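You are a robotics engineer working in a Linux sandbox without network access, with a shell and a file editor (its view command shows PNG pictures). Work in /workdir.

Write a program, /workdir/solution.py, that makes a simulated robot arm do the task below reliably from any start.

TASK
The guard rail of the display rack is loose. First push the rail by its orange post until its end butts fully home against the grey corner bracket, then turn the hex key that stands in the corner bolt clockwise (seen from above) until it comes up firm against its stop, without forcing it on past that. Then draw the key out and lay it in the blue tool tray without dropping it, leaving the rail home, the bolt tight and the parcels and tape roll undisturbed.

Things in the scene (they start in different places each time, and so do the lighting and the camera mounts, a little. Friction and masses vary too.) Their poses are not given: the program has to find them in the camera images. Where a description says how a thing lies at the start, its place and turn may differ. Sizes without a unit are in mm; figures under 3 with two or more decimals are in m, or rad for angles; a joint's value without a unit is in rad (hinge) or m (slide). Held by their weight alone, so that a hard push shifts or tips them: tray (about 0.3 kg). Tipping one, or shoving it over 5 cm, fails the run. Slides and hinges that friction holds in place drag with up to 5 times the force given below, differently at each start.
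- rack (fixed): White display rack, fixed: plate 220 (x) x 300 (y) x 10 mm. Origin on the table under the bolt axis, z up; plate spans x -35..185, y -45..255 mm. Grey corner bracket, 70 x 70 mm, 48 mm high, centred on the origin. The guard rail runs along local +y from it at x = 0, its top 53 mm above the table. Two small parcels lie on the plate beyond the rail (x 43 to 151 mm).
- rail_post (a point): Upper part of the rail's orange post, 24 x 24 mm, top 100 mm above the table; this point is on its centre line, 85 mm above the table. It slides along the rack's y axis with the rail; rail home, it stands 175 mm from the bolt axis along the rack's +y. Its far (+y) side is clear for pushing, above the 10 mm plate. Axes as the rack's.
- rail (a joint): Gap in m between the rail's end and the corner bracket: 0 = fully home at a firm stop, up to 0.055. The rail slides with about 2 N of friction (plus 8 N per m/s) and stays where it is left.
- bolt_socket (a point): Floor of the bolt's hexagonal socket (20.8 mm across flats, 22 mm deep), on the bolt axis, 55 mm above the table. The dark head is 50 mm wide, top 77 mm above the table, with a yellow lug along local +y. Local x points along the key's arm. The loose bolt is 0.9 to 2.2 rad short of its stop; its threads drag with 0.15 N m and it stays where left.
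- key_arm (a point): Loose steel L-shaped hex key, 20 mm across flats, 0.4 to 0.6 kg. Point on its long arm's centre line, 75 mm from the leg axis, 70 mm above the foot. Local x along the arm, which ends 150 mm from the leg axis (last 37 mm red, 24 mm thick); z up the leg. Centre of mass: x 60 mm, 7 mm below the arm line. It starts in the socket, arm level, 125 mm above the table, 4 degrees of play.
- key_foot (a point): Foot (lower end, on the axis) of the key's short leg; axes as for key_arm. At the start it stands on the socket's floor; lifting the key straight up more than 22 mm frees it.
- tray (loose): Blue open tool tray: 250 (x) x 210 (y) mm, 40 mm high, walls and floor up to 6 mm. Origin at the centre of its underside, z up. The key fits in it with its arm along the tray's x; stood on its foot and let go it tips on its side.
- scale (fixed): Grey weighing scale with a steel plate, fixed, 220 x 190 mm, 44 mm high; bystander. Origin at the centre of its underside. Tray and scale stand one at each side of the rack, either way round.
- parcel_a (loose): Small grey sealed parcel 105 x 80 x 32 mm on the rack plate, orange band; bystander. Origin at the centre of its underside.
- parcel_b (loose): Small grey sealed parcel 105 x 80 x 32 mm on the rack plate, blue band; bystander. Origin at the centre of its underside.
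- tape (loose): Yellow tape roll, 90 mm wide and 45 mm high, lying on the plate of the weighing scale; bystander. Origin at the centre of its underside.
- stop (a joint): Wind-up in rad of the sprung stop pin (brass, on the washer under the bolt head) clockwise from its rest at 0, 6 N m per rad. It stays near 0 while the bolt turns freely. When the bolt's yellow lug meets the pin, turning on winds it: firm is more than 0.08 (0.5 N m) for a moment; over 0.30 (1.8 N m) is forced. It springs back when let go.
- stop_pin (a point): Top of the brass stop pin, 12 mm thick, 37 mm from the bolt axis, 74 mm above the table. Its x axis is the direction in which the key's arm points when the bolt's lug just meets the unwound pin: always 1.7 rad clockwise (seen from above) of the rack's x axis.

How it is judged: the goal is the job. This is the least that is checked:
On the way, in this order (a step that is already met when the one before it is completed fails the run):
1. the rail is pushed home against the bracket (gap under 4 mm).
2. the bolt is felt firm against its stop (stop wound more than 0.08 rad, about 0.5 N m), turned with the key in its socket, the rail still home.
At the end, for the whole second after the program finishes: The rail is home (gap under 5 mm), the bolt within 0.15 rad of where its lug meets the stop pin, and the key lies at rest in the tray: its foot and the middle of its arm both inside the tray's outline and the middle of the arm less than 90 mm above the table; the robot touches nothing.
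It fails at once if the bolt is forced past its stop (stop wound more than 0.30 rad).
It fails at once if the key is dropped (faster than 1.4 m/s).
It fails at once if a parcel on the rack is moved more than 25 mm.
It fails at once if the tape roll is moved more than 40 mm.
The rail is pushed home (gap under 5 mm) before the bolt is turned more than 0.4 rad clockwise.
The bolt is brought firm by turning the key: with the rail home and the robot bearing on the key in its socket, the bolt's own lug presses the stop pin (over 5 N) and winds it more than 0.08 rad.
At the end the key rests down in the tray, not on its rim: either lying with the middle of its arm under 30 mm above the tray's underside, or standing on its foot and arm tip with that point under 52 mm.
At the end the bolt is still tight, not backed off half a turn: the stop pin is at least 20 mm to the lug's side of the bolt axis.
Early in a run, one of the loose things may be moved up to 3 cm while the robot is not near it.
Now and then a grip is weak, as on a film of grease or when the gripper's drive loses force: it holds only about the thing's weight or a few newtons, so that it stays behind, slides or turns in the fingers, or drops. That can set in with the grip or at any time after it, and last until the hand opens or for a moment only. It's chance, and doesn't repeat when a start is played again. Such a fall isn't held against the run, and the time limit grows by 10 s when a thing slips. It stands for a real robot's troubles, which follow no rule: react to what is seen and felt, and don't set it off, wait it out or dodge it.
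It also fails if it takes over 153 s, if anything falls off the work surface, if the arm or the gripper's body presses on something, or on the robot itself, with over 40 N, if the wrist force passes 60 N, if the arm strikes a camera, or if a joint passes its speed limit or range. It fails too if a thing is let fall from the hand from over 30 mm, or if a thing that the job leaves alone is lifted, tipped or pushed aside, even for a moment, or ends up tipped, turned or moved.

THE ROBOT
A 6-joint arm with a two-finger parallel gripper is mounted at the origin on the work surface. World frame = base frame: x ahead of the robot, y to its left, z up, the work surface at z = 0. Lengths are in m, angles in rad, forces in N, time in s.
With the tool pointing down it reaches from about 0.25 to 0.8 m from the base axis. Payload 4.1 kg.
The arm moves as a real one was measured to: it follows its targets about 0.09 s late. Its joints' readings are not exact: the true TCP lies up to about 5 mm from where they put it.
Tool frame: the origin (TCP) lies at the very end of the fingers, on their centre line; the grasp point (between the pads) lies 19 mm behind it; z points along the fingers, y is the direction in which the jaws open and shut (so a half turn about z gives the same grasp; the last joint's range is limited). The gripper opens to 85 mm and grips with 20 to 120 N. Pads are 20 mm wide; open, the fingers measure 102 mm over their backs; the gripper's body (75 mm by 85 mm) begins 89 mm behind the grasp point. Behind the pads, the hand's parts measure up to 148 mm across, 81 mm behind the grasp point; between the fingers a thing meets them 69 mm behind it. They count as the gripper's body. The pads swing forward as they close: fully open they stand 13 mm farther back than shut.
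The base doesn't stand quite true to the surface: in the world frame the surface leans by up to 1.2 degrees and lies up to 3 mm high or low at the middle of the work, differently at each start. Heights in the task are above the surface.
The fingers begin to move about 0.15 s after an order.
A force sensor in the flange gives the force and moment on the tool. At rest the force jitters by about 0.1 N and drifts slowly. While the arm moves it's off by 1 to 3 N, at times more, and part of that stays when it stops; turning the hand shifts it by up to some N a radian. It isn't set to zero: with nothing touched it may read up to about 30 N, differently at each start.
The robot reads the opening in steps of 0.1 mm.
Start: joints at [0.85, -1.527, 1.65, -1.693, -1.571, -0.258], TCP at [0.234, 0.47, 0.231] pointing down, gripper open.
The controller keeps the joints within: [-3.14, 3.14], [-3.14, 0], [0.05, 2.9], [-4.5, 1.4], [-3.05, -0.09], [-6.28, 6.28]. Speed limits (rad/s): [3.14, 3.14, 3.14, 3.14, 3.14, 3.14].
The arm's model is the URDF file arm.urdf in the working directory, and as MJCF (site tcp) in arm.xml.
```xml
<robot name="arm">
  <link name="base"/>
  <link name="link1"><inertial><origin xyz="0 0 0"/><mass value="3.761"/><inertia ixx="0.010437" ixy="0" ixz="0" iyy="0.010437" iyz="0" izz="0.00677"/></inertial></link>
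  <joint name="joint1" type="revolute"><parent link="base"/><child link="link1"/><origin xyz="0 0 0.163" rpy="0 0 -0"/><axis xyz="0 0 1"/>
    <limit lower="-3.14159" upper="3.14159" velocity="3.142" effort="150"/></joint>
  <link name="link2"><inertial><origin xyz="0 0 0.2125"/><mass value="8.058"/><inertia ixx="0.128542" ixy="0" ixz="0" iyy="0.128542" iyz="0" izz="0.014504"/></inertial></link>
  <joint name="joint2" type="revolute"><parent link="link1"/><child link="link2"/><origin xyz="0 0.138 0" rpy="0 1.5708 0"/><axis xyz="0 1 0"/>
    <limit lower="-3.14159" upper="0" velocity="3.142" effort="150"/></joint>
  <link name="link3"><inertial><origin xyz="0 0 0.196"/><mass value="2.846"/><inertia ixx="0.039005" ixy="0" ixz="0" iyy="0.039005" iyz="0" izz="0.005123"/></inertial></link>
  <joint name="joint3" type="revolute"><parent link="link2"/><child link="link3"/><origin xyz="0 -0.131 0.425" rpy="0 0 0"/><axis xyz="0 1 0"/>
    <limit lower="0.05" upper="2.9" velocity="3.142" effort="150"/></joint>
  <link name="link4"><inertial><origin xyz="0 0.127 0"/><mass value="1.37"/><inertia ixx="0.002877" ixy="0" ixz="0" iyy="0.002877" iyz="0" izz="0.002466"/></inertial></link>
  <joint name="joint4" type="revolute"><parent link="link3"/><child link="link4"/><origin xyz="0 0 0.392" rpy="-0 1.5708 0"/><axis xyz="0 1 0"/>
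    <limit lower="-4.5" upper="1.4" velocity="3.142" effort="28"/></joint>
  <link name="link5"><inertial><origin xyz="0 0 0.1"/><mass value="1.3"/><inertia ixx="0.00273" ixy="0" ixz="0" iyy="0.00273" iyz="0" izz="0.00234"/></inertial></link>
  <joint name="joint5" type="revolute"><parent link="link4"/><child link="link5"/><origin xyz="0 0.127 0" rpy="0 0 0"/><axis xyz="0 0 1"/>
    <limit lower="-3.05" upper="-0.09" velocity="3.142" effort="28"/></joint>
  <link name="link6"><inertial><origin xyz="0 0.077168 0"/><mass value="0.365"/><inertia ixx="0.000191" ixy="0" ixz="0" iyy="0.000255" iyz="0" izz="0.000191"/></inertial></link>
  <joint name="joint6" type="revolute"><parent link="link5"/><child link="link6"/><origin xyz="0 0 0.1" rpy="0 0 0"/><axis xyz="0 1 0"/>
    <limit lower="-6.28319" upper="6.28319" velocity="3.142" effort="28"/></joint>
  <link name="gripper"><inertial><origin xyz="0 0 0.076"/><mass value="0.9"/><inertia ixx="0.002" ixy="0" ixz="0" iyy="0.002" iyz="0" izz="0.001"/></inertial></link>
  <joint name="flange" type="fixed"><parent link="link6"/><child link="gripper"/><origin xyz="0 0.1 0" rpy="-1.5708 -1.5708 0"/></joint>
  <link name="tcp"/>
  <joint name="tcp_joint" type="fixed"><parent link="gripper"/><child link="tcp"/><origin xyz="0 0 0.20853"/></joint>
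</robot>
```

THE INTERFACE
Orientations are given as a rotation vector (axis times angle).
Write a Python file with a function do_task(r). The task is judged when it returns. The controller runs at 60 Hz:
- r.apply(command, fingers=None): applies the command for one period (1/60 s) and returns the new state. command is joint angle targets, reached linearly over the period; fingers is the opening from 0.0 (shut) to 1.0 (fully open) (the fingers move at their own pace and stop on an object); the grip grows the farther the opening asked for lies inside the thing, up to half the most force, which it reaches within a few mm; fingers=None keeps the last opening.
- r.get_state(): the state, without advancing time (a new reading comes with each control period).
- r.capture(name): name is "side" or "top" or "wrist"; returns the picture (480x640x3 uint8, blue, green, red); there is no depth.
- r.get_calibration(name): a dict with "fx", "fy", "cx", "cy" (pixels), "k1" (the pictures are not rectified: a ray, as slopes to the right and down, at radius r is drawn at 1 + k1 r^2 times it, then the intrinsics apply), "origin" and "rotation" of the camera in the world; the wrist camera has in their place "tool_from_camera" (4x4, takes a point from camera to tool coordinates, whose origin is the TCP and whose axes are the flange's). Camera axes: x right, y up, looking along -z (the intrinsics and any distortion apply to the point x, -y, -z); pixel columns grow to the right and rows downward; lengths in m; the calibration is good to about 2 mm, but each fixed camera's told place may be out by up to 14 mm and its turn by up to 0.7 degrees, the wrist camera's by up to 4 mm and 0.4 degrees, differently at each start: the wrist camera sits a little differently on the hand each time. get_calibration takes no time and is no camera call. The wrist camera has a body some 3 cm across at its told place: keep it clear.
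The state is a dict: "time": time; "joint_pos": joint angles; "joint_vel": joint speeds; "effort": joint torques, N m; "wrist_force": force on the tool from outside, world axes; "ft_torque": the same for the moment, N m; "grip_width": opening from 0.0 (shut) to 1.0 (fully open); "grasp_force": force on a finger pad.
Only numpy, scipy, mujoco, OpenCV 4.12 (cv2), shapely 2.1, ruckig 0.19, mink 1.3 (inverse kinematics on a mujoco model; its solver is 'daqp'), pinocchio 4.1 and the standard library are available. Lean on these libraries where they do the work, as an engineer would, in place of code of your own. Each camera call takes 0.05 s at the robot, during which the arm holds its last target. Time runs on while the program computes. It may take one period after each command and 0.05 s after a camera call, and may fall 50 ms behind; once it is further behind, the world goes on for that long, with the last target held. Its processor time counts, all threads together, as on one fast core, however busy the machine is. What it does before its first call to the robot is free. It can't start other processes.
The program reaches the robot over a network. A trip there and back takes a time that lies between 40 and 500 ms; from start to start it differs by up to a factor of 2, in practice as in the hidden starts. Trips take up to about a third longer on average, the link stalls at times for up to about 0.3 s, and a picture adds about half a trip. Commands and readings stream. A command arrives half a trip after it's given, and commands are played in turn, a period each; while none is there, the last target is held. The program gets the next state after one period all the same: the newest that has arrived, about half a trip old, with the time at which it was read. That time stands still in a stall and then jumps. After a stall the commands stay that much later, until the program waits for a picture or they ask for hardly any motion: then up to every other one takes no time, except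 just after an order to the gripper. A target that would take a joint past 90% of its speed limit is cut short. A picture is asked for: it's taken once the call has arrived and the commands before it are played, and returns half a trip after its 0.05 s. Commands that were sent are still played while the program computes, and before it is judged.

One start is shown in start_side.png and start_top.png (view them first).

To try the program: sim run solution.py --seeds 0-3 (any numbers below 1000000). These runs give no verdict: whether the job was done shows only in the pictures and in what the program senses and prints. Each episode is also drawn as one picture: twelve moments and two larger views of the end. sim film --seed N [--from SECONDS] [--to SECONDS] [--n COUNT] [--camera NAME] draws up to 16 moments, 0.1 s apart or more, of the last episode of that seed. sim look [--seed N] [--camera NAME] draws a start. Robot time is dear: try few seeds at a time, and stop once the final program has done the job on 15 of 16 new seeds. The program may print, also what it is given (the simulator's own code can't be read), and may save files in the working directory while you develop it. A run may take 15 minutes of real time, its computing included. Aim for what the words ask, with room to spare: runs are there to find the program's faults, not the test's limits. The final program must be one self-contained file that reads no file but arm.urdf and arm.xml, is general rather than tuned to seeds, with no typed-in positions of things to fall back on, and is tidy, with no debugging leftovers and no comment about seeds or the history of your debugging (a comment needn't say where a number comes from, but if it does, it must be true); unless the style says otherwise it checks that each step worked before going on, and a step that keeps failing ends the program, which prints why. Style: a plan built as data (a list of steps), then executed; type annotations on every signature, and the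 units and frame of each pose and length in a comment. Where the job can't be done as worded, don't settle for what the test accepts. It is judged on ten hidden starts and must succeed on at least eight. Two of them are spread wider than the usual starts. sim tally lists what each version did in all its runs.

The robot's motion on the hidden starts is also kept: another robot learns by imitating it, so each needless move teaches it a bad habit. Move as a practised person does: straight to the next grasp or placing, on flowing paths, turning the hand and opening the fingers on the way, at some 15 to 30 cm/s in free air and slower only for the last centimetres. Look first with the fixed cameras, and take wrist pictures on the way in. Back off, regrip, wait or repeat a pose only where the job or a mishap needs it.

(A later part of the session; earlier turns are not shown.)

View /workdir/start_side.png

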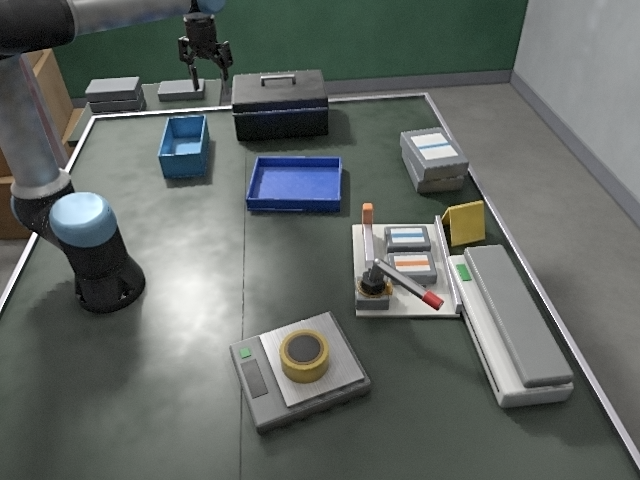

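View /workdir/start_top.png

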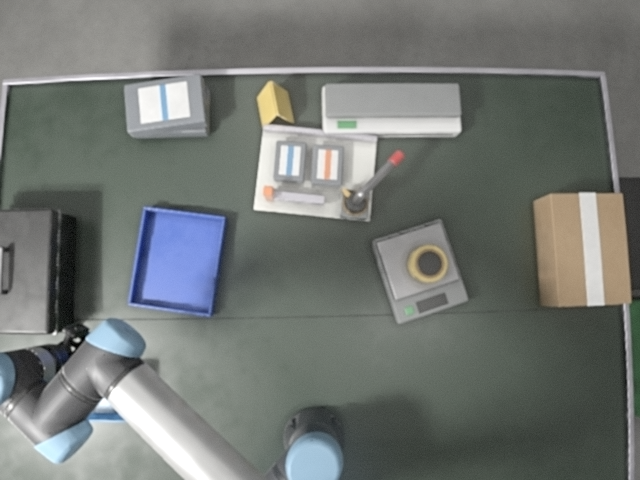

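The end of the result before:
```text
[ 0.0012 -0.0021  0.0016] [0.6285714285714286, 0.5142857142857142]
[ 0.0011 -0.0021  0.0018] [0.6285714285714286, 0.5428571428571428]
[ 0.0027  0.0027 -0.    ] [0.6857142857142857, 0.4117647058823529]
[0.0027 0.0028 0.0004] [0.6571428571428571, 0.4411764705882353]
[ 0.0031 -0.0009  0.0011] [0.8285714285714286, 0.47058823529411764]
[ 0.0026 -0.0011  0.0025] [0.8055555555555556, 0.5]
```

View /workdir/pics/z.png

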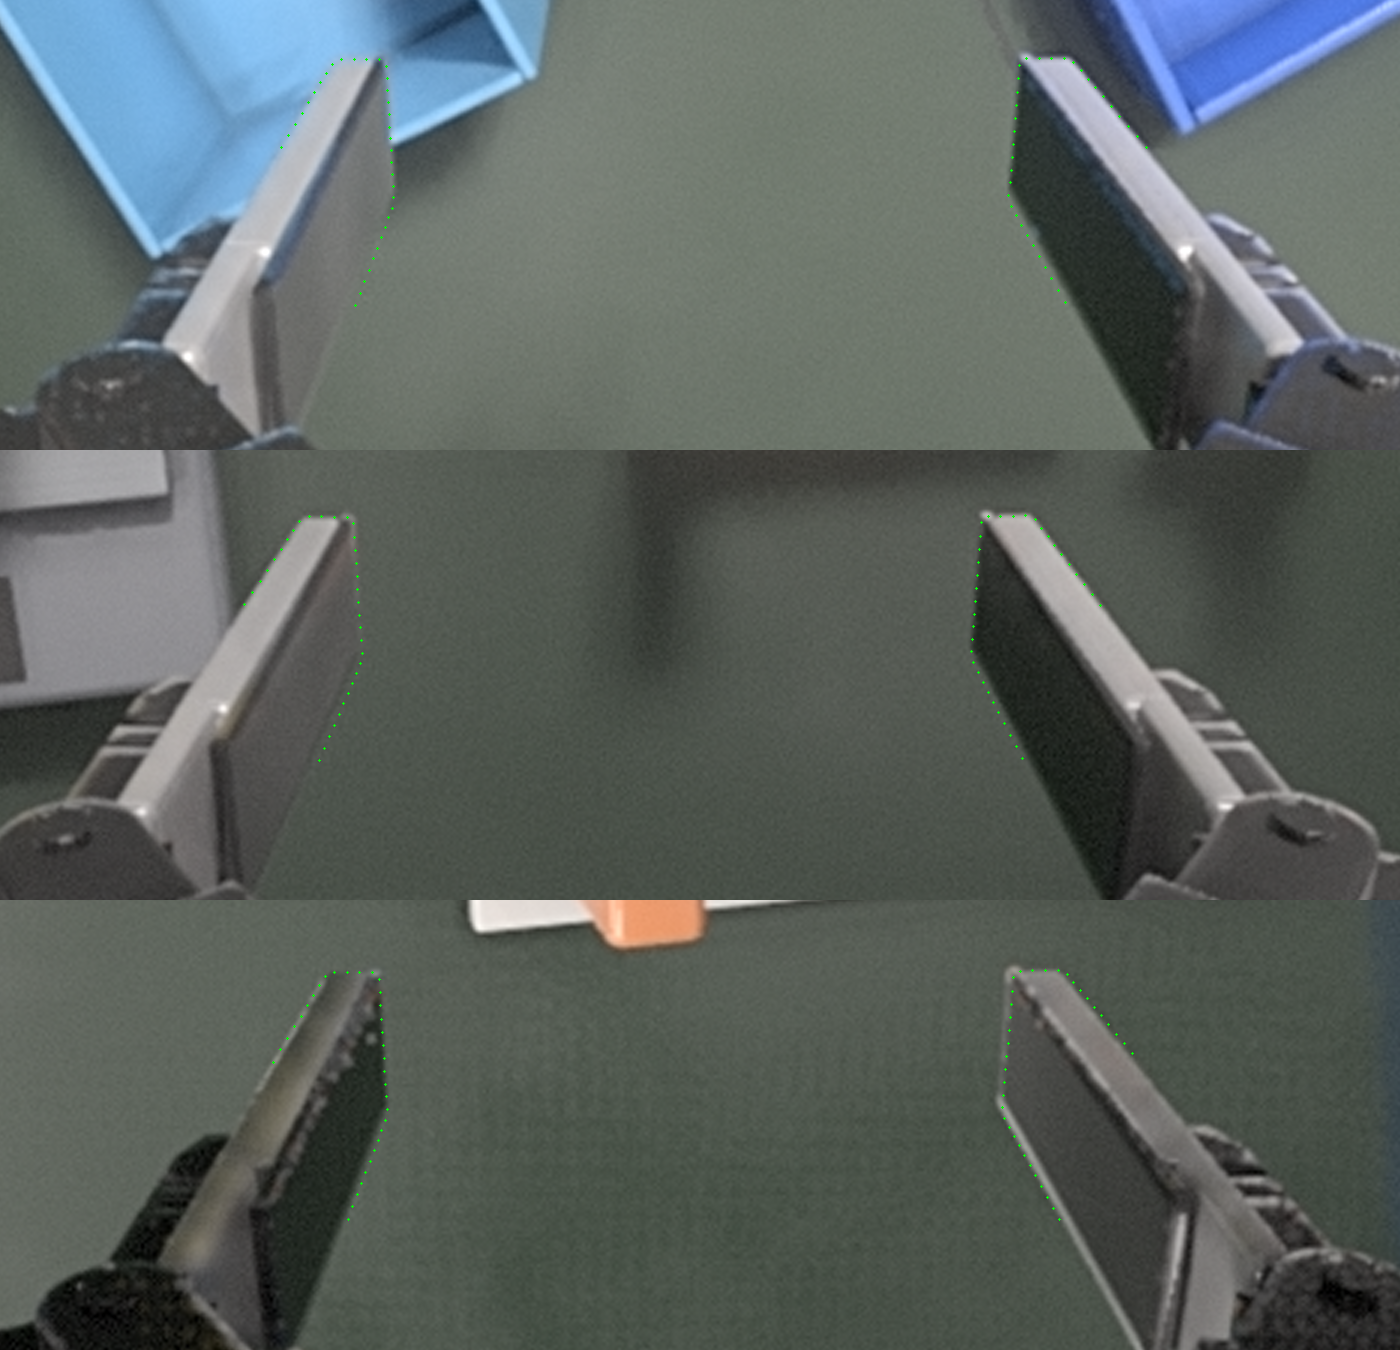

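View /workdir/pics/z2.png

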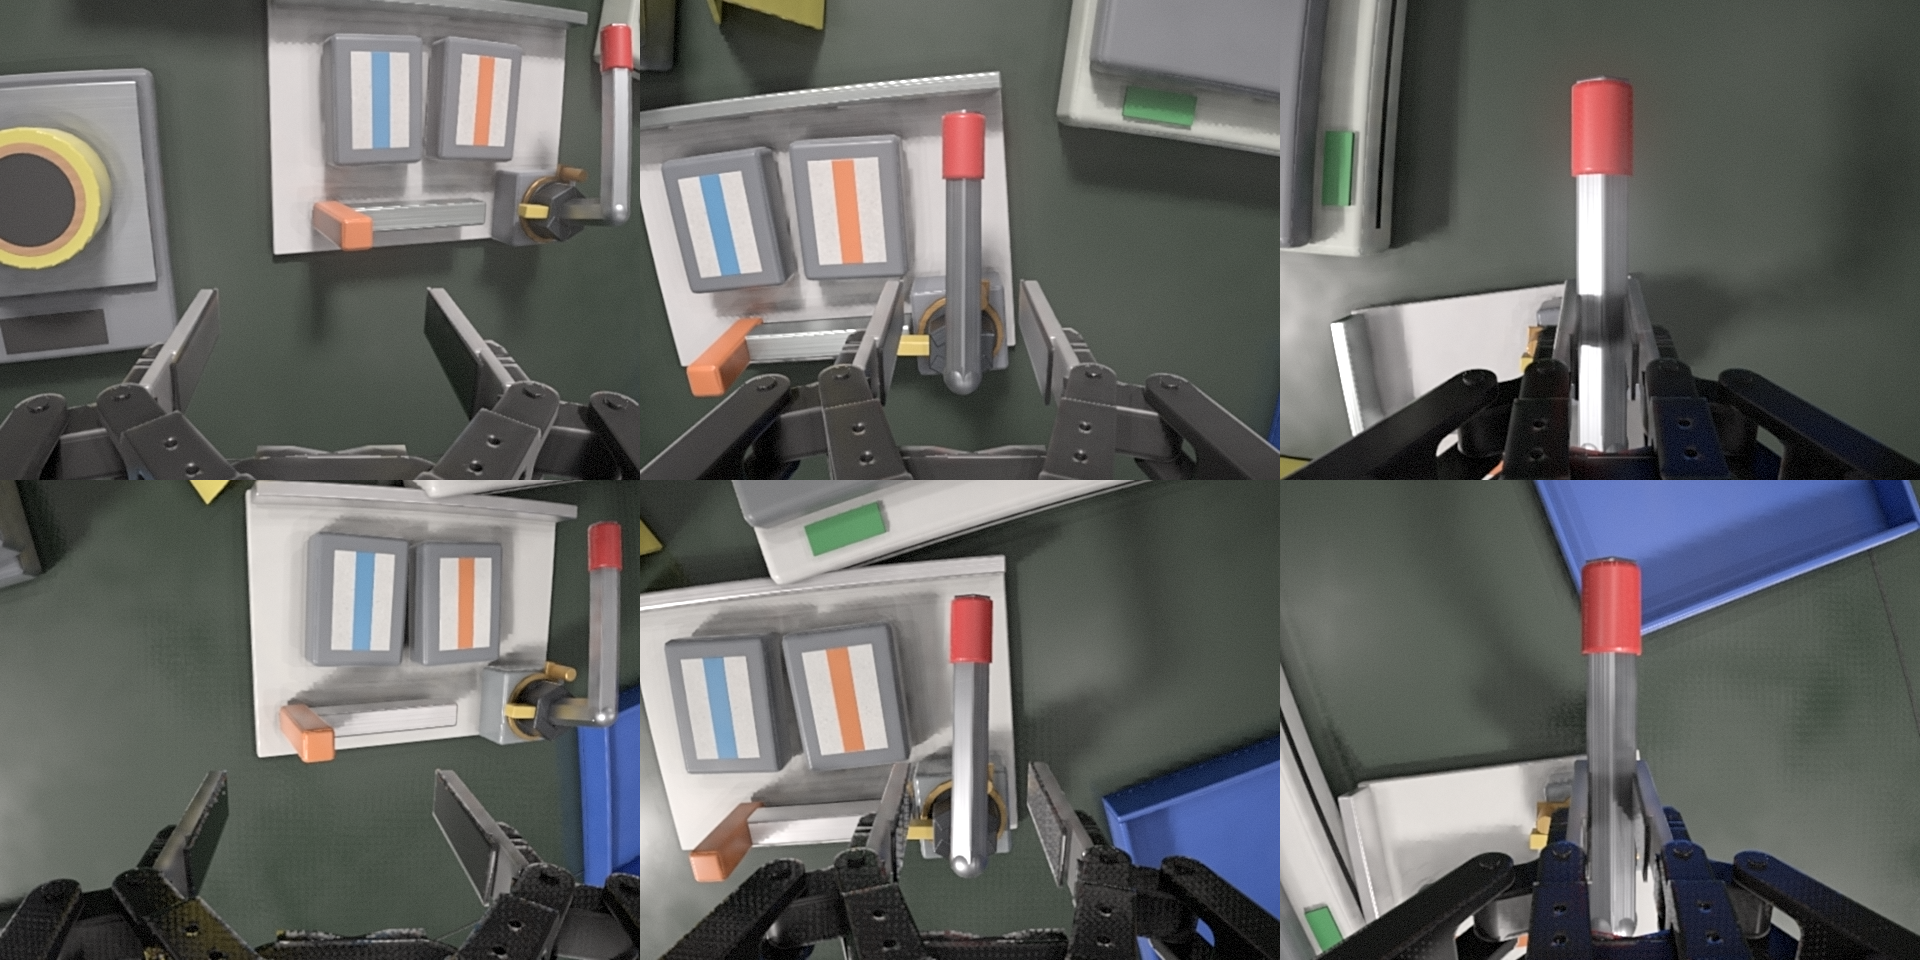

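```bash
cd /workdir; python - <<'E'
s=open('p1_head.py').read()
s=s.replace("0.0107, 0.0075, 0.0375","0.010, 0.0075, 0.0375")
s=s.replace("STOP_STIFFNESS = 6.0  # N m per rad\n","")
s=s.replace("PAD_SETBACK = 0.013  # of the fingertips behind the TCP when fully open\n","PAD_SETBACK = 0.013  # of the fingertips behind the TCP when fully open\nSENSOR_BACK = 0.3085  # from the TCP back to the point about which the sensor gives its moment\n")
s=s.replace("KEY_BALANCE_X = 0.060","SLEEVE_MIDDLE = (SLEEVE_X[0] + SLEEVE_X[1]) / 2\nKEY_BALANCE_X = 0.060")
s=s.replace("from dataclasses import dataclass, field","from dataclasses import dataclass, replace").replace("Callable, Iterator, Sequence","Callable, Sequence")
s=s.replace("from scipy.optimize import least_squares","from scipy.optimize import brentq, least_squares")
open('p1_head.py','w').write(s)

s=open('p2_vis.py').read()
s=s.replace("1.5 * np.abs(green - blue)","2.5 * np.abs(green - blue)")
s=s.replace("min(matched) > 0.55 and","min(matched) > 0.35 and").replace("min(fit[1]))","min(fit[1]) + sum(fit[1]))")
a=s.index('@dataclass(frozen=True)\nclass Rack');b=s.index('def find_rack')
s=s[:a]+'''def key_in_socket(angle: float, sag: float = 0.0, rise: float = 0.0) -> Array:
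    """The key's frame within the rack's: heading and sag in rad, rise off the socket's floor in m."""
    above_pivot = KEY_LEG - SOCKET_DEPTH / 2
    return frame(0, 0, KEY_HEIGHT - above_pivot + rise, angle, sag) @ frame(z=above_pivot)


@dataclass(frozen=True)
class Rack:
    """The rack and what moves on it."""
    pose: Array  # world frame
    gap: float  # m, between the rail's end and the bracket
    key_angle: float  # rad, heading of the key's arm in the rack frame
    key_sag: float = 0.16  # rad, by which its weight tips the key in the socket, arm downwards
    key_rise: float = 0.0  # m, of the key's foot off the socket's floor

    def at(self, x: float, y: float, z: float, roll: float = 0.0) -> Array:
        """A pose in the rack frame (m, rad) as a pose in the world frame."""
        return pose_of(frame(*self.pose) @ frame(x, y, z, roll=roll))

    def local(self, point: Array) -> Array:
        """A point (m) taken from the world frame to the rack frame."""
        return moved(np.linalg.inv(frame(*self.pose)), point)

    def key(self) -> Array:
        """The key's frame, while it stands in the socket."""
        return frame(*self.pose) @ key_in_socket(self.key_angle, self.key_sag, self.key_rise)


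SLEEVE = np.vstack([circle(SLEEVE_RADIUS, 12)[:, [2, 0, 1]] + [x, 0, 0] for x in SLEEVE_X])  # key frame
SAGGED_SLEEVE = moved(key_in_socket(0, Rack.key_sag), [SLEEVE_MIDDLE, 0, 0])  # rack frame, heading 0

# Fitted parameters: the rack's pose, then gap, key_angle, key_sag and key_rise.
RACK_PARTS = {
    "plate": Part(box(PLATE_X, PLATE_Y, (0.6 * PLATE_TOP, PLATE_TOP)), lambda p: frame(*p[:6]), "light",
                  lambda points: (points[:, 0] < 0.15) & (np.hypot(points[:, 0], points[:, 1]) > 0.06)),
    "post": Part(box((-1, 1), (-1, 1), (0.05, POST_TOP - BEVEL)) * [POST_HALF - BEVEL, POST_HALF - BEVEL, 1],
                 lambda p: frame(*p[:6]) @ frame(y=POST_HOME_Y + p[6]), "warm",
                 lambda points: points[:, 2] > 0.06),
    "sleeve": Part(SLEEVE, lambda p: frame(*p[:6]) @ key_in_socket(*p[7:]), "red"),
    "washer": Part(circle(WASHER_RADIUS, 48) + [0, 0, WASHER_Z], lambda p: frame(*p[:6]), "warm"),
}


def fit_rack(view: View, guess: Rack, search: int, *, place: float, height: float, lean: float,
             sag: float = 0.015, rise: float = 0.0005) -> tuple[Rack, dict[str, float]]:
    """The rack refined in a view, and the matched share of each part's outline.

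    place, height and rise (m), lean and sag (rad) say how uncertain the guess is.
    """
    params, matched = fit_outlines(
        view, list(RACK_PARTS.values()),
        np.r_[guess.pose, guess.gap, guess.key_angle, guess.key_sag, guess.key_rise],
        np.array([place, place, height, 0.04, lean, lean, 0.008, 0.06, sag, rise]), search)
    return Rack(params[:6], *params[6:]), dict(zip(RACK_PARTS, matched))


'''+s[b:]
s=s.replace("    sagged = moved(key_in_socket(0, Rack.key_sag), [np.mean(SLEEVE_X), 0, 0])\n","").replace("sagged[","SAGGED_SLEEVE[")
s=s.replace('''fit_rack(view, best, (0.01, 0.002, 0.08, 0.002, 0.01, 0.08), 3)
    if matched[0] < 0.4''','''fit_rack(view, best, 3, place=0.01, height=0.002, lean=0.002)
    if matched["plate"] < 0.4''')
s+='''
def find_loose_key(view: View, height: float) -> tuple[Array, float] | None:
    """A key lying at about z = height (m, world frame), or None if it is not in view.

    Returns the frame of its arm (z upwards) and the side (+1 or -1 along y) to which its leg lies.
    """
    def contrast(arm: Array, line: Array, across: Array) -> float:
        """How much a bar along the line (m, key frame) stands out from what is on both sides of it."""
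        offsets = np.array([-0.018, -0.006, 0, 0.006, 0.018])[:, None, None] * across
        pixels = view.project(moved(arm, line + offsets))
        values = np.stack([view.read(name, pixels) for name in ("light", "warm", "blue", "green")], -1)
        steps = np.abs(values[[0, 4], None] - values[None, 1:4]) @ [0.5, 1, 1, 3]
        return float(np.mean(np.minimum(steps.mean(1).min(0), 60) * view.sees(pixels[2])))

    for patch in view.blobs("red", 25, 15)[:3]:
        sleeve = view.on_level(patch.mean(0), height)
        size = np.ptp(view.on_level(patch, height), axis=0).max()
        if not (0.02 < size < 0.09 and np.hypot(*sleeve[:2]) < 0.95 and sleeve[0] > 0):
            continue
        shank = np.linspace([0.005, 0, 0], [SLEEVE_X[0] - 0.008, 0, 0], 12)
        arms = [frame(*sleeve, yaw) @ frame(x=-SLEEVE_MIDDLE) for yaw in np.arange(-np.pi, np.pi, 0.04)]
        arm = max(arms, key=lambda trial: contrast(trial, shank, np.array([0, 1, 0])))
        leg = np.linspace([0, 0.02, 0], [0, KEY_LEG - 0.005, 0], 8)
        return arm, max((1, -1), key=lambda side: contrast(arm, side * leg, np.array([1, 0, 0])))
    return None


def fit_loose_key(view: View, height: float) -> tuple[Array, float] | None:
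    """As find_loose_key, in a close view, with the key's height taken from the size of its sleeve."""
    def place(params: Array) -> Array:
        return frame(*params) @ frame(x=-SLEEVE_MIDDLE)

    parts = [Part(SLEEVE, place, "red"),
             Part(box((0.015, SLEEVE_X[0] - 0.005), (-0.011, 0.011), (-0.004, 0.004)), place, "light",
                  lambda points: np.abs(points[:, 1]) > 0.0109, either_way=True)]
    for search in (24, 6):
        found = find_loose_key(view, height)
        if found is None:
            return None
        guess = pose_of(found[0] @ frame(x=SLEEVE_MIDDLE))[:4]
        params, matched = fit_outlines(view, parts, guess, np.array([0.02, 0.02, 0.02, 0.05]), search)
        height = params[2]
    return (place(params), found[1]) if matched[0] > 0.3 else found

'''
s=s.replace('''            "blue": blue''','''            "green": green - (red + blue) / 2,\n            "blue": blue''')
open('p2_vis.py','w').write(s)
s=open('p1_head.py').read()
s=s.replace("HEAD_TOP = 0.077","BEVEL = 0.0008  # by which rounded edges shrink an outline\nHEAD_TOP = 0.077")
open('p1_head.py','w').write(s)

s=open('p3_arm.py').read()
s=s.replace('''    def top_view(self) -> View:
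        image, calibration = self.robot.capture("top"), self.robot.get_calibration("top")''','''    def fixed_view(self, name: str) -> View:
        """A picture from the "top" or the "side" camera."""
        image, calibration = self.robot.capture(name), self.robot.get_calibration(name)''')
a=s.index("    def wrench(");b=s.index("    def command(")
s=s[:a]+'''    def wrench(self, count: int = 3) -> Array:
        """Force (N) and moment (N m) since the last taring, world axes, averaged over count readings."""
        recent = list(self.states)[-count:]
        return np.mean([np.r_[s["wrist_force"], s["ft_torque"]] for s in recent], 0) - self.zero

    def tare(self) -> None:
        self.zero = self.zero + self.wrench(6)

    def force(self) -> float:
        """The size of the force on the tool (N)."""
        return float(np.linalg.norm(self.wrench()[:3]))

    def sideways_force(self) -> Array:
        """The force across the fingertips (N, world axes), from the moment: it is far less noisy."""
        return np.cross(self.hand()[:3, 2], self.wrench()[3:]) / SENSOR_BACK

    def torque_about(self, axis: Array) -> float:
        """The torque on the tool (N m) about the z axis of a frame."""
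        wrench, sensor = self.wrench(), moved(self.hand(), [0, 0, SENSOR_BACK])
        return float((wrench[3:] + np.cross(sensor - axis[:3, 3], wrench[:3])) @ axis[:3, 2])

'''+s[b:]
s=s.replace('''            leg = legs[min(np.searchsorted(ends, tick / RATE - blend / 2, "right") - 1, len(legs) - 1)
                       if tick / RATE > blend / 2 else 0]
''','''            leg = legs[np.searchsorted(ends[1:-1], tick / RATE - blend / 2)]
''')
s=s.replace("np.array([0.012, 0, -0.06])","np.array([0.012, 0, -0.075])").replace("side * 0.02, -0.04]","side * 0.012, -0.04]")
s=s.replace("deque([robot.get_state()], maxlen=RATE)","deque([robot.get_state()], maxlen=RATE // 2)")
open('p3_arm.py','w').write(s)
E
cat > p4_job.py <<'E'

# ------------------------------------------------------------------------------------- steps

TRAVEL, APPROACH = 0.27, 0.13  # m/s: in free air, and on the way in to a thing
LOOK_HEIGHT = 0.205  # m, of the TCP above the table for wrist pictures
PUSH_HEIGHT, PUSH_ROLL = 0.078, -0.25  # m and rad, rack frame: the fingertips lead towards the bracket
HOME_FORCE = 15.0  # N, well above what the sliding rail takes
FORCE_LIMIT = 38.0  # N
KEY_OPENING, GRIP_OPENING = 0.050, 0.008  # m, orders to the fingers: round the key, and gripping it
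GRIP_DEPTH = 0.015  # m, from the key's centre line down to the TCP
FIRM_TORQUE = 0.75  # N m above the threads' drag; with the link's delay the stop winds about 0.17 rad
LAST_ANGLE = STOP_ANGLE - 0.62  # rad, rack frame: grip and socket give, so the hand turns past the stop
DRAW_HEIGHT = 0.060  # m
LAY_ROLL = 0.65  # rad, by which the key is leaned towards its side before it is set down
BACK_YAW = -0.9  # rad, hand yaws are kept within half a turn of this to spare the last joint


@dataclass
class Job:
    """The robot and what is known of the scene. Poses and frames are in the world frame."""
    arm: Arm
    rack: Rack | None = None
    tray: Array | None = None  # pose
    key: Array | None = None  # frame in which the key was last seen or held
    held: Array | None = None  # the key's frame within the hand's
    key_place: str = "socket"  # "socket", "loose" or "tray"
    key_touched: bool = False
    tight: bool = False
    drag: float = 0.5  # N m, of the bolt's threads
    doubt: float = 0.0  # m, how much lower than reckoned the held key may hang

    def hand_for(self, key: Array) -> Array:
        """The hand pose that puts the held key in the given frame."""
        return pose_of(key @ np.linalg.inv(self.held), self.arm.pose[3])

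    def hand_in_socket(self, angle: float, sag: float = 0.0, rise: float = 0.0015) -> Array:
        """The hand pose for the held key's heading and sag (rad, rack frame) and rise (m) in the socket."""
        key = frame(*self.rack.pose) @ key_in_socket(angle, sag, self.rack.key_rise + rise)
        return pose_of(key @ np.linalg.inv(self.held), self.rack.pose[3] + angle)

    def key_lost(self) -> bool:
        """Whether the fingers have closed on nothing."""
        return self.arm.width < GRIP_OPENING + 0.003

    def table_height(self, point: Array) -> float:
        """The table's z (m, world frame) under a point, from the rack's plane."""
        return float(point[2] - self.rack.local(point)[2])


def raised(pose: Array, height: float) -> Array:
    """The pose moved up by height (m)."""
    return pose + [0, 0, height, 0, 0, 0]


def grip_pose(key: Array) -> Array:
    """The upright hand pose (world frame) that takes the key's arm at its point of balance."""
    x, y, z = moved(key, [KEY_BALANCE_X, 0, 0])
    return np.array([x, y, z - GRIP_DEPTH, pose_of(key, BACK_YAW)[3], 0, 0])


def survey(job: Job) -> None:
    view = job.arm.fixed_view("top")
    job.rack, job.tray = find_rack(view), find_tray(view)


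def push_pose(rack: Rack, gap: float, height: float = PUSH_HEIGHT) -> Array:
    """The hand pose at which the shut fingers touch the post while the rail's gap is gap (m)."""
    return rack.at(0, POST_HOME_Y + POST_HALF + PAD_THICKNESS + gap, height, PUSH_ROLL)


def look_at_rack(job: Job) -> None:
    arm, guess = job.arm, job.rack
    arm.follow([Leg(push_pose(guess, guess.gap + 0.02, LOOK_HEIGHT), TRAVEL)], blend=0.6)
    view = arm.wrist_view()
    rack, _ = fit_rack(view, guess, 48, place=0.015, height=0.005, lean=0.012)
    rack, matched = fit_rack(view, replace(rack, key_sag=guess.key_sag), 3, place=0.005, height=0.005, lean=0.008)
    if matched["plate"] < 0.5 or matched["post"] < 0.3:
        raise StepFailed("the plate and the post do not show where they should")
    job.tray[:2] += rack.pose[:2] - guess.pose[:2]  # the top camera misplaces both alike
    job.rack = rack


def push_rail(job: Job) -> None:
    arm, rack = job.arm, job.rack
    arm.tare()

    def resisted() -> bool:
        return arm.sideways_force() @ frame(*rack.pose)[:3, 1] > HOME_FORCE or arm.force() > FORCE_LIMIT

    firm = arm.follow([Leg(push_pose(rack, rack.gap + 0.018, POST_TOP + 0.01), 0.2, opening=0.0),
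                       Leg(push_pose(rack, rack.gap + 0.012), APPROACH),
                       Leg(push_pose(rack, 0.003), 0.05),
                       Leg(push_pose(rack, -0.004), 0.007),
                       Leg(push_pose(rack, -0.013), 0.003)], resisted)
    gap = rack.local(arm.hand()[:3, 3])[1] - rack.local(push_pose(rack, 0)[:3])[1]
    job.rack = replace(rack, gap=max(gap, 0.0))
    if not firm or gap > 0.003:
        raise StepFailed(f"the rail met no firm stop at its home (fingers {gap * 1000:.0f} mm from it)")


def leave_post(job: Job) -> list[Leg]:
    """The way back from the post and up over it."""
    gap = job.rack.gap + 0.010
    return [Leg(push_pose(job.rack, gap), 0.1), Leg(push_pose(job.rack, gap, POST_TOP + 0.04), 0.2)]


def back_off_post(job: Job) -> None:
    job.arm.follow(leave_post(job))


def look_in_socket(job: Job) -> bool:
    """Picture the key from just above its grip; returns whether it stands in the socket."""
    arm, rack = job.arm, job.rack
    way = [] if job.key_touched else leave_post(job)
    arm.follow(way + [Leg(raised(grip_pose(rack.key()), 0.08), TRAVEL, KEY_OPENING)])
    view = arm.wrist_view()
    for patch in view.blobs("red", 25, 200)[:1]:
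        x, y, _ = rack.local(view.on_level(patch.mean(0), rack.pose[2] + SAGGED_SLEEVE[2]))
        guess = replace(rack, key_angle=BACK_YAW + wrap(np.arctan2(y, x) - BACK_YAW))
        slack = {"sag": 0.08, "rise": 0.008} if job.key_touched else {}
        seen, matched = fit_rack(view, guess, 12, place=0.002, height=0.002, lean=0.004, **slack)
        if matched["sleeve"] > 0.45 and abs(np.hypot(x, y) - SAGGED_SLEEVE[0]) < 0.02:
            job.rack, job.key = seen, seen.key()
            return True
    return False


def key_lies_in_tray(job: Job, key: Array, side: float) -> bool:
    """Whether a key seen lying, its leg to the side (+1 or -1), is down inside the tray's walls."""
    ends = [(KEY_LENGTH, 0, 0), (0, 0, 0), (0, side * KEY_LEG, 0)]
    local = moved(np.linalg.inv(frame(*job.tray)) @ key, ends)
    return bool(np.all(np.abs(local[:, :2]) < TRAY_HALF) and local[0, 2] < 0.032)


def look_for_loose_key(job: Job) -> None:
    """Find a key that is out of the socket: roughly with a fixed camera, then from above."""
    arm = job.arm
    height = job.table_height(job.key[:3, 3]) + SLEEVE_RADIUS
    for name in ("top", "side"):
        found = find_loose_key(arm.fixed_view(name), height)
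        if found is not None:
            job.key = found[0]
            break
    above = grip_pose(job.key)
    above[2] = height + LOOK_HEIGHT - 0.03
    arm.follow([Leg(above, TRAVEL, KEY_OPENING)])
    view = arm.wrist_view()
    found = fit_loose_key(view, height)
    if found is None:
        raise StepFailed("the key is not to be seen")
    job.key = found[0]
    if np.linalg.norm(job.key[:2, 3] - job.tray[:2]) < 0.2:
        refit_tray(job, view)
    job.key_place = "tray" if key_lies_in_tray(job, *found) else "loose"


def find_key(job: Job) -> None:
    if job.key_place == "socket" and look_in_socket(job):
        if job.rack.gap > 0.005 and not job.tight:
            raise StepFailed(f"the rail shows a gap of {job.rack.gap * 1000:.0f} mm")
    elif job.tight:
        look_for_loose_key(job)
    else:
        job.key_touched = True
        raise StepFailed("the key does not show in its socket")


def grip_key(job: Job) -> None:
    arm, pose = job.arm, grip_pose(job.key)
    job.key_touched = True
    floor = job.table_height(pose[:3])
    if np.all(np.abs(moved(np.linalg.inv(frame(*job.tray)), pose[:3])[:2]) < TRAY_HALF):
        floor += TRAY_FLOOR
    pose[2] = max(pose[2], floor + 0.004)
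    arm.tare()
    last_speed = 0.08 if job.key_place == "socket" else 0.02
    if arm.follow([Leg(raised(pose, 0.035), APPROACH), Leg(pose, last_speed)], lambda: arm.force() > 15):
        raise StepFailed("the fingers struck something on the way to the key")
    arm.tare()
    arm.opening = GRIP_OPENING
    arm.hold(2.0, lambda: arm.width < KEY_FLATS + 0.005 and arm.states[-2]["grip_width"] * FULL_OPENING
             - arm.width < 0.0002 and arm.state["grasp_force"] > 1)
    if job.key_lost() or arm.width > KEY_FLATS + 0.005:
        raise StepFailed(f"the fingers closed to {arm.width * 1000:.0f} mm, which is not the key")
    job.held = np.linalg.inv(frame(*pose)) @ job.key
    lying_flat = job.key_place == "loose" and job.key[2, 3] - floor < SLEEVE_RADIUS + 0.008
    job.doubt = 0.0 if job.key_place == "socket" or lying_flat else KEY_LEG


def tighten(job: Job) -> None:
    """Level the key and turn it until the torque has risen clearly above the threads' drag."""
    arm, rack = job.arm, job.rack
    axis = frame(*rack.pose)
    legs = []
    for angle in np.arange(rack.key_angle - 0.02, LAST_ANGLE, -0.02):
        sag = rack.key_sag * max(0.0, 1 - (rack.key_angle - angle) / 0.3)
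        rate = 1.0 if angle > STOP_ANGLE + 0.02 else 0.3 if angle > STOP_ANGLE - 0.22 else 0.18  # rad/s
        legs.append(Leg(job.hand_in_socket(angle, sag), rate * KEY_BALANCE_X))
    record = []  # (hand angle in the rack frame, torque)

    def firm() -> bool:
        return record[-1][0] < STOP_ANGLE and record[-1][1] > job.drag + FIRM_TORQUE

    def done() -> bool:
        angle = pose_of(arm.hand(), BACK_YAW)[3] - rack.pose[3]
        record.append((angle, arm.torque_about(axis)))
        free = [torque for at, torque in record if STOP_ANGLE < at < min(STOP_ANGLE + 0.4, rack.key_angle - 0.2)]
        if len(free) > 5:
            job.drag = max(float(np.median(free)), 0.1)
        return firm() or job.key_lost() or arm.force() > FORCE_LIMIT or record[-1][1] > 1.7

    if not (legs and arm.follow(legs, done)):
        arm.hold(0.8, done)
    reached = arm.pose[3] - rack.pose[3]
    job.tight = firm()
    touching = max((at for at, torque in record if at < STOP_ANGLE and torque > job.drag + 0.15), default=reached)
    slack = max(reached, min(touching + 0.09, STOP_ANGLE))
    job.rack = replace(rack, key_angle=slack, key_sag=Rack.key_sag)
    if not job.tight:
        arm.follow(unwinding(job))
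        raise StepFailed(f"no firm stop: {record[-1][1]:.2f} N m at {reached:.2f} rad, {arm.force():.0f} N")


def unwinding(job: Job) -> list[Leg]:
    """The way back from the wound stop to where the key stands slack in the socket."""
    angles = np.linspace(job.arm.pose[3] - job.rack.pose[3], job.rack.key_angle, 8)[1:]
    return [Leg(job.hand_in_socket(angle), 0.7 * KEY_BALANCE_X) for angle in angles]


def lay_heading(job: Job) -> float:
    """The heading (rad, world frame) along the tray's x that takes the least turning of the hand."""
    yaw = job.arm.pose[3]
    return yaw + wrap(2 * (job.tray[3] - yaw)) / 2


def carry_key(job: Job) -> None:
    """Draw the key out, or lift it from where it lies, and bring it over the tray."""
    arm, rack = job.arm, job.rack
    if job.key_place == "socket":
        legs = unwinding(job) + [Leg(job.hand_in_socket(rack.key_angle, rise=SOCKET_DEPTH + 0.004), 0.06),
                                 Leg(job.hand_in_socket(rack.key_angle, rise=DRAW_HEIGHT), APPROACH)]
    else:
        legs = [Leg(raised(arm.pose, 0.02), 0.08),
                Leg(np.r_[arm.pose[:2], rack.pose[2] + LOOK_HEIGHT - 0.02, arm.pose[3:]], 0.2)]
    start, heading = legs[-1].pose, lay_heading(job)
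    over = np.r_[moved(frame(*job.tray[:3], heading), [-0.02, 0, LOOK_HEIGHT]), heading, start[4], 0]
    if (rack.local(start[:3])[1] - POST_HOME_Y) * (rack.local(over[:3])[1] - POST_HOME_Y) < 0:
        halfway = (start + over) / 2
        x, y, z = rack.local(halfway[:3])
        halfway[:3] = rack.at(min(x, PLATE_X[0] - 0.08), y, z)[:3]  # the key stays off the parcels
        legs.append(Leg(halfway, TRAVEL))
    legs.append(Leg(over, TRAVEL))

    def trouble() -> bool:
        job.key = arm.hand() @ job.held
        return job.key_lost() or arm.force() > FORCE_LIMIT

    if arm.follow(legs, trouble, blend=0.5):
        raise StepFailed("the key slipped from the fingers" if job.key_lost() else "the key is stuck")


def refit_tray(job: Job, view: View) -> None:
    """Correct the tray's pose, which may have been shifted, from a wrist view that shows its rim."""
    tray = np.r_[job.tray[:2], job.table_height(job.tray[:3]), job.tray[3], job.rack.pose[4:] * 0]
    for search, spread in ((70, 0.03), (14, 0.01)):
        tray, matched = fit_outlines(view, [TRAY_PART], tray, np.array([spread, spread, 0.004, 0.1, 0.01, 0.01]), search)
    if matched[0] > 0.4:
        job.tray = tray


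def look_at_tray(job: Job) -> None:
    """One picture gives the tray's pose and shows whether the key has moved in the fingers."""
    arm = job.arm
    view = arm.wrist_view()
    if job.key_lost():
        raise StepFailed("the key slipped from the fingers")
    refit_tray(job, view)
    hand, pads = arm.hand(), frame(z=GRIP_DEPTH)

    def held(slip: Array) -> Array:
        """The key in the hand after sliding (x, y, z; m) and turning (yaw, pitch; rad) between the pads."""
        return pads @ frame(*slip) @ np.linalg.inv(pads) @ job.held

    slip = np.zeros(5)
    for search in (48, 6):
        slip, matched = fit_outlines(view, [Part(SLEEVE, lambda p: hand @ held(p), "red")], slip,
                                     np.array([0.008, 0.001, 0.003, 0.05, 0.15]), search)
    if matched[0] < 0.5:
        job.doubt = KEY_LEG
        return
    sleeve_shift = np.linalg.norm(moved(held(slip) - job.held, [SLEEVE_MIDDLE, 0, 0]))
    job.held = held(slip)
    if sleeve_shift > 0.008:
        job.doubt = max(job.doubt, 0.02)


def resting_key(job: Job) -> Array:
    """The frame in which the held key meets the tray's floor.

    A key that hangs leg down is leaned, the hand towards the rack and away from the table's edges,
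    and tipped until foot and sleeve touch together. One that was picked up lying stays as it lay.
    """
    floor = frame(*job.tray) @ frame(z=TRAY_FLOOR, yaw=lay_heading(job) - job.tray[3])
    if job.key_place == "loose":
        return floor @ frame(-KEY_LENGTH / 2, 0, SLEEVE_RADIUS)
    roll = -LAY_ROLL * np.sign(floor[:3, 1] @ (job.rack.pose[:3] - job.tray[:3]))
    foot = circle(KEY_FLATS / np.sqrt(3), 6) - [0, 0, KEY_LEG]

    def lowest(points: Array, pitch: float) -> float:
        return moved(frame(pitch=pitch, roll=roll), points)[:, 2].min()

    pitch = brentq(lambda trial: lowest(foot, trial) - lowest(SLEEVE, trial), 0, 1)
    return floor @ frame(-KEY_LENGTH / 2 + 0.01, 0.01 * np.sign(roll), -lowest(foot, pitch), 0, pitch, roll)


def set_key_down(job: Job) -> None:
    arm, rest = job.arm, job.hand_for(resting_key(job))
    clear = raised(rest, 0.005 + job.doubt)
    still_turning = 0.0

    def touched() -> bool:
        nonlocal still_turning
        job.key = arm.hand() @ job.held
        if np.abs(pose_of(arm.hand(), rest[3])[3:] - rest[3:]).max() > 0.01:
            arm.tare()  # the key's weight shifts the moment for as long as the hand tilts
        return job.key_lost() or np.linalg.norm(arm.sideways_force()) > 1.5 or arm.wrench()[2] > 7

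    arm.tare()
    felt = arm.follow([Leg(raised(clear, 0.035), 0.2), Leg(clear, 0.08),
                       Leg(raised(rest, 0.004), 0.02), Leg(raised(rest, -0.014), 0.009)], touched)
    felt = felt or arm.hold(0.8, touched)
    if job.key_lost():
        raise StepFailed("the key slipped from the fingers")
    if not felt:
        raise StepFailed("the key did not meet the tray's floor")


def release_key(job: Job) -> None:
    """Open slowly, so that the lower finger lets the key down on its side, withdraw, and look."""
    arm = job.arm
    touch = pose_of(arm.hand(), arm.pose[3])
    back = np.r_[frame(*touch)[:3, 2], 0, 0, 0]  # unit step away from the fingertips
    start = arm.pose
    easing = [Leg(start + share * (touch + 0.002 * back - start), 0.006, KEY_FLATS + share * 0.035)
              for share in np.linspace(0.05, 1, 20)]
    away = raised(touch + 0.03 * back, 0.10) * [1, 1, 1, 1, 0, 0.5]
    arm.follow(easing + [Leg(touch + 0.03 * back, 0.06), Leg(away, 0.2)])
    job.key_place = "loose"
    found = fit_loose_key(arm.wrist_view(), job.tray[2] + TRAY_FLOOR + SLEEVE_RADIUS)
    if found is None or not key_lies_in_tray(job, *found):
        raise StepFailed("the key does not show down in the tray")
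    job.key, job.key_place = found[0], "tray"


def let_go(job: Job) -> None:
    """Free the fingers of a key that stands in the socket, lies somewhere or is gone, and rise clear."""
    arm = job.arm
    if job.key_place == "socket" and job.tight and np.linalg.norm(job.rack.local(job.key[:3, 3])[:2]) > 0.04:
        job.key_place = "loose"
    if not job.key_lost() and arm.opening < KEY_OPENING:
        arm.opening = KEY_OPENING
        arm.hold(0.4)
    rise = job.rack.pose[2] + KEY_HEIGHT + 0.04 - arm.pose[2]
    if rise > 0:
        arm.follow([Leg(raised(arm.pose, rise), APPROACH, KEY_OPENING)])


# -------------------------------------------------------------------------------------- plan

MAX_FAILURES = 4  # of one step


@dataclass(frozen=True)
class Step:
    """One entry of the plan. Its action checks its own effect and raises StepFailed without it."""
    name: str
    action: Callable[[Job], None]
    resume_at: str | None = None  # the step to go on from after a failure; by default this one
    recover: Callable[[Job], None] | None = None  # done after a failure, before going on
    needed: Callable[[Job], bool] = lambda job: True


def build_plan() -> list[Step]:
    """The job as a list of steps. After any mishap with the key, it is looked for afresh."""
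    def key_step(name: str, action: Callable[[Job], None],
                 needed: Callable[[Job], bool] = lambda job: job.key_place != "tray") -> Step:
        return Step(name, action, "find the key", let_go, needed)

    return [
        Step("find rack and tray", survey),
        Step("look at the rack", look_at_rack, "find rack and tray"),
        Step("push the rail home", push_rail, "look at the rack", back_off_post),
        Step("find the key", find_key),
        key_step("grip the key", grip_key),
        key_step("tighten the bolt", tighten, lambda job: not job.tight),
        key_step("carry the key to the tray", carry_key),
        key_step("look at tray and key", look_at_tray),
        key_step("set the key down", set_key_down),
        key_step("let the key go", release_key),
    ]


def execute(plan: Sequence[Step], job: Job) -> None:
    """Run the steps in turn. A step that keeps failing ends the run."""
    names = [step.name for step in plan]
    failures = dict.fromkeys(names, 0)
    index = 0
    while index < len(plan):
        step = plan[index]
        try:
            if step.needed(job):
                step.action(job)
            index += 1
        except StepFailed as failure:
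            failures[step.name] += 1
            print(f"{job.arm.state['time']:.1f} s: could not {step.name}: {failure}")
            if failures[step.name] >= MAX_FAILURES:
                print(f"Stopping: could not {step.name} in {MAX_FAILURES} tries.")
                return
            if step.recover is not None:
                step.recover(job)
            index = names.index(step.resume_at or step.name)
    print(f"Done after {job.arm.state['time']:.1f} s: rail home, bolt tight, key in the tray.")


def do_task(r: Any) -> None:
    execute(build_plan(), Job(Arm(r)))
E
cat > trace.py <<'E'

np.set_printoptions(precision=4,suppress=True,linewidth=200)
def _wrapstep(f):
    def g(job):
        try: f(job)
        finally:
            a=job.arm;n=f.__name__;x=''
            if n in('look_at_rack','find_key'):x=f'{job.rack.pose} gap {job.rack.gap:.4f} ang {job.rack.key_angle:.3f} sag {job.rack.key_sag:.3f} rise {job.rack.key_rise:.4f} {job.key_place} cam {a.camera_shift}'
            if n=='push_rail':x=f'at {1000*(job.rack.local(a.hand()[:3,3])[1]-job.rack.local(push_pose(job.rack,0)[:3])[1]):.1f}mm'
            if n=='tighten':x=f'drag {job.drag:.2f} reached {a.pose[3]-job.rack.pose[3]:.3f} slack {job.rack.key_angle:.3f} F {a.force():.1f}'
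            if n in('survey','look_at_tray'):x=f'tray {job.tray} held {None if job.held is None else pose_of(job.held)} doubt {job.doubt}'
            if n=='set_key_down':x=f'touch {1000*(a.hand()[2,3]-job.hand_for(resting_key(job))[2]):.1f}mm'
            if n=='release_key':x=f'{pose_of(np.linalg.inv(frame(*job.tray))@job.key)[:4]}'
            if x:print(f'{a.state["time"]:.1f}',n,x)
    return g
for _n in 'survey look_at_rack push_rail find_key tighten look_at_tray set_key_down release_key'.split():globals()[_n]=_wrapstep(globals()[_n])
E
cat > mk.sh <<'E'
#!/bin/bash
cat p1_head.py p2_vis.py p3_arm.py p4_job.py > solution.py
cat solution.py trace.py logw.py > _dev.py
E
./mk.sh; cat > t.py <<'E'
exec(open('dev.py').read())
D=[pickle.load(open(f'data/s{i}.pkl','rb')) for i in range(18)]
S=np.array([wrist_camera_shift(d['wrist'],d['cwrist'])*1000 for d in D]);print(S.round(1).T,S.mean(0))
for d in D: print(find_rack(topview(d['top'],d['ctop'])).pose[[0,1,3]],end=' ')
E
python t.py; sim run _dev.py --seeds 2-3
```

```text
[[ 2.3  2.1 -0.  -2.5  3.2 -0.7 -0.1  1.5  0.4  0.3  2.5  3.4 -0.8  0.4  2.1  0.   2.7 -1.1]
 [-0.9  2.6  0.3 -0.9 -0.4  0.2 -1.2  1.8  1.4 -1.7  2.9 -1.3  0.4 -2.1 -0.8  3.8  0.6  0.5]
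 [ 1.9 -0.3  1.8 -1.5 -0.4 -2.8  4.3  0.   0.5  0.6 -1.1 -0.9  1.8  1.7  0.6  2.6  2.   4.1]] [0.8715 0.2982 0.8327]
[ 0.5751 -0.1145 -0.2216] [0.5932 0.0336 0.1971] [ 0.518  -0.0651  0.0373] [ 0.5742 -0.0673 -0.1098] [ 0.4897 -0.2051 -0.1794] [ 0.5751 -0.0923 -0.1918] [ 0.4545 -0.0262 -0.0462] [ 0.5204 -0.0566  0.1239] [ 0.533  -0.0382 -0.1181] [ 0.5948 -0.1079  0.115 ] [ 0.5846 -0.1186 -0.1607] [ 0.4849 -0.1023 -0.2012] [ 0.5012 -0.1231 -0.152 ] [ 0.5952 -0.0541 -0.1071] [ 0.5778 -0.0934  0.1706] [ 0.5708 -0.0599 -0.203 ] [ 0.4492 -0.0632 -0.0685] [ 0.5643 -0.113  -0.0602] seed 2: ran (59.07 s, 1.1 s of it while the program computed)
  peaks (forces smoothed over 0.04 s; joint_speed as a share of its limit): {'wrist_N': 54.88, 'joint_speed': 0.52}
  printed:
    0.0 survey tray [ 0.5122  0.3705  0.0003 -0.058   0.     -0.    ] held None doubt 0.0
    4.4 look_at_rack [ 0.4772 -0.2063 -0.0065 -0.1776 -0.0011  0.0044] gap 0.0422 ang -0.419 sag 0.161 rise -0.0000 socket cam [ 0.0028 -0.0005  0.0011]
    8.2 push_rail at -2.1mm
    11.1 find_key [ 0.4783 -0.2055 -0.0061 -0.179  -0.0012  0.0064] gap 0.0000 ang -0.444 sag 0.167 rise -0.0001 socket cam [ 0.0028 -0.0005  0.0011]
    17.7 tighten drag 0.18 reached -2.255 slack -1.783 F 13.8
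    23.1 look_at_tray tray [ 0.5098  0.3747 -0.0038 -0.0555 -0.0008  0.0057] held [-0.0559  0.0002  0.0248 -0.0036  0.1918  0.0064] doubt 0.0
    25.1 set_key_down touch 7.8mm
    29.3 release_key [ 0.0648  0.0098  0.073  -3.1416]
    29.3 s: could not let the key go: the key does not show down in the tray
    32.8 find_key [ 0.4783 -0.2055 -0.0061 -0.179  -0.0012  0.0064] gap 0.0000 ang -1.783 sag 0.160 rise -0.0001 loose cam [ 0.0028 -0.0005  0.0011]
    37.9 s: could not grip the key: the fingers closed to 8 mm, which is not the key
    44.4 find_key [ 0.4783 -0.2055 -0.0061 -0.179  -0.0012  0.0064] gap 0.0000 ang -1.783 sag 0.160 rise -0.0001 loose cam [ 0.0028 -0.0005  0.0011]
    51.8 s: could not grip the key: the fingers closed to 8 mm, which is not the key
    57.2 find_key [ 0.4783 -0.2055 -0.0061 -0.179  -0.0012  0.0064] gap 0.0000 ang -1.783 sag 0.160 rise -0.0001 tray cam [ 0.0028 -0.0005  0.0011]
    Done after 57.2 s: rail home, bolt tight, key in the tray.
    tag 6585
seed 3: ran (28.74 s, 0.53 s of it while the program computed)
  peaks (forces smoothed over 0.04 s; joint_speed as a share of its limit): {'wrist_N': 25.16, 'joint_speed': 0.52}
  printed:
    0.0 survey tray [ 0.4205  0.4335  0.0001  0.1131  0.     -0.0001] held None doubt 0.0
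    3.6 look_at_rack [ 0.517  -0.0528 -0.0059  0.039  -0.0169  0.0037] gap 0.0275 ang 0.160 sag 0.157 rise -0.0000 socket cam [-0.0002  0.0004  0.0024]
    7.2 push_rail at -2.8mm
    9.7 find_key [ 0.5168 -0.0517 -0.0052  0.0352 -0.0177  0.006 ] gap -0.0005 ang 0.152 sag 0.159 rise -0.0001 socket cam [-0.0002  0.0004  0.0024]
    16.7 tighten drag 0.19 reached -2.235 slack -1.793 F 18.2
    21.6 look_at_tray tray [ 0.437   0.4376 -0.0043  0.1189 -0.0092  0.0049] held [-0.0557 -0.0005  0.0238  0.0037  0.1587  0.0033] doubt 0.0
    23.7 set_key_down touch 3.2mm
    27.0 release_key [ 0.0718  0.0249 -0.0303 -3.1378]
    Done after 27.0 s: rail home, bolt tight, key in the tray.
    tag 7456
seed 2 drawn, picture: /workdir/pics/film_24_2.png
seed 3 drawn, picture: /workdir/pics/film_24_3.png
2 run
```

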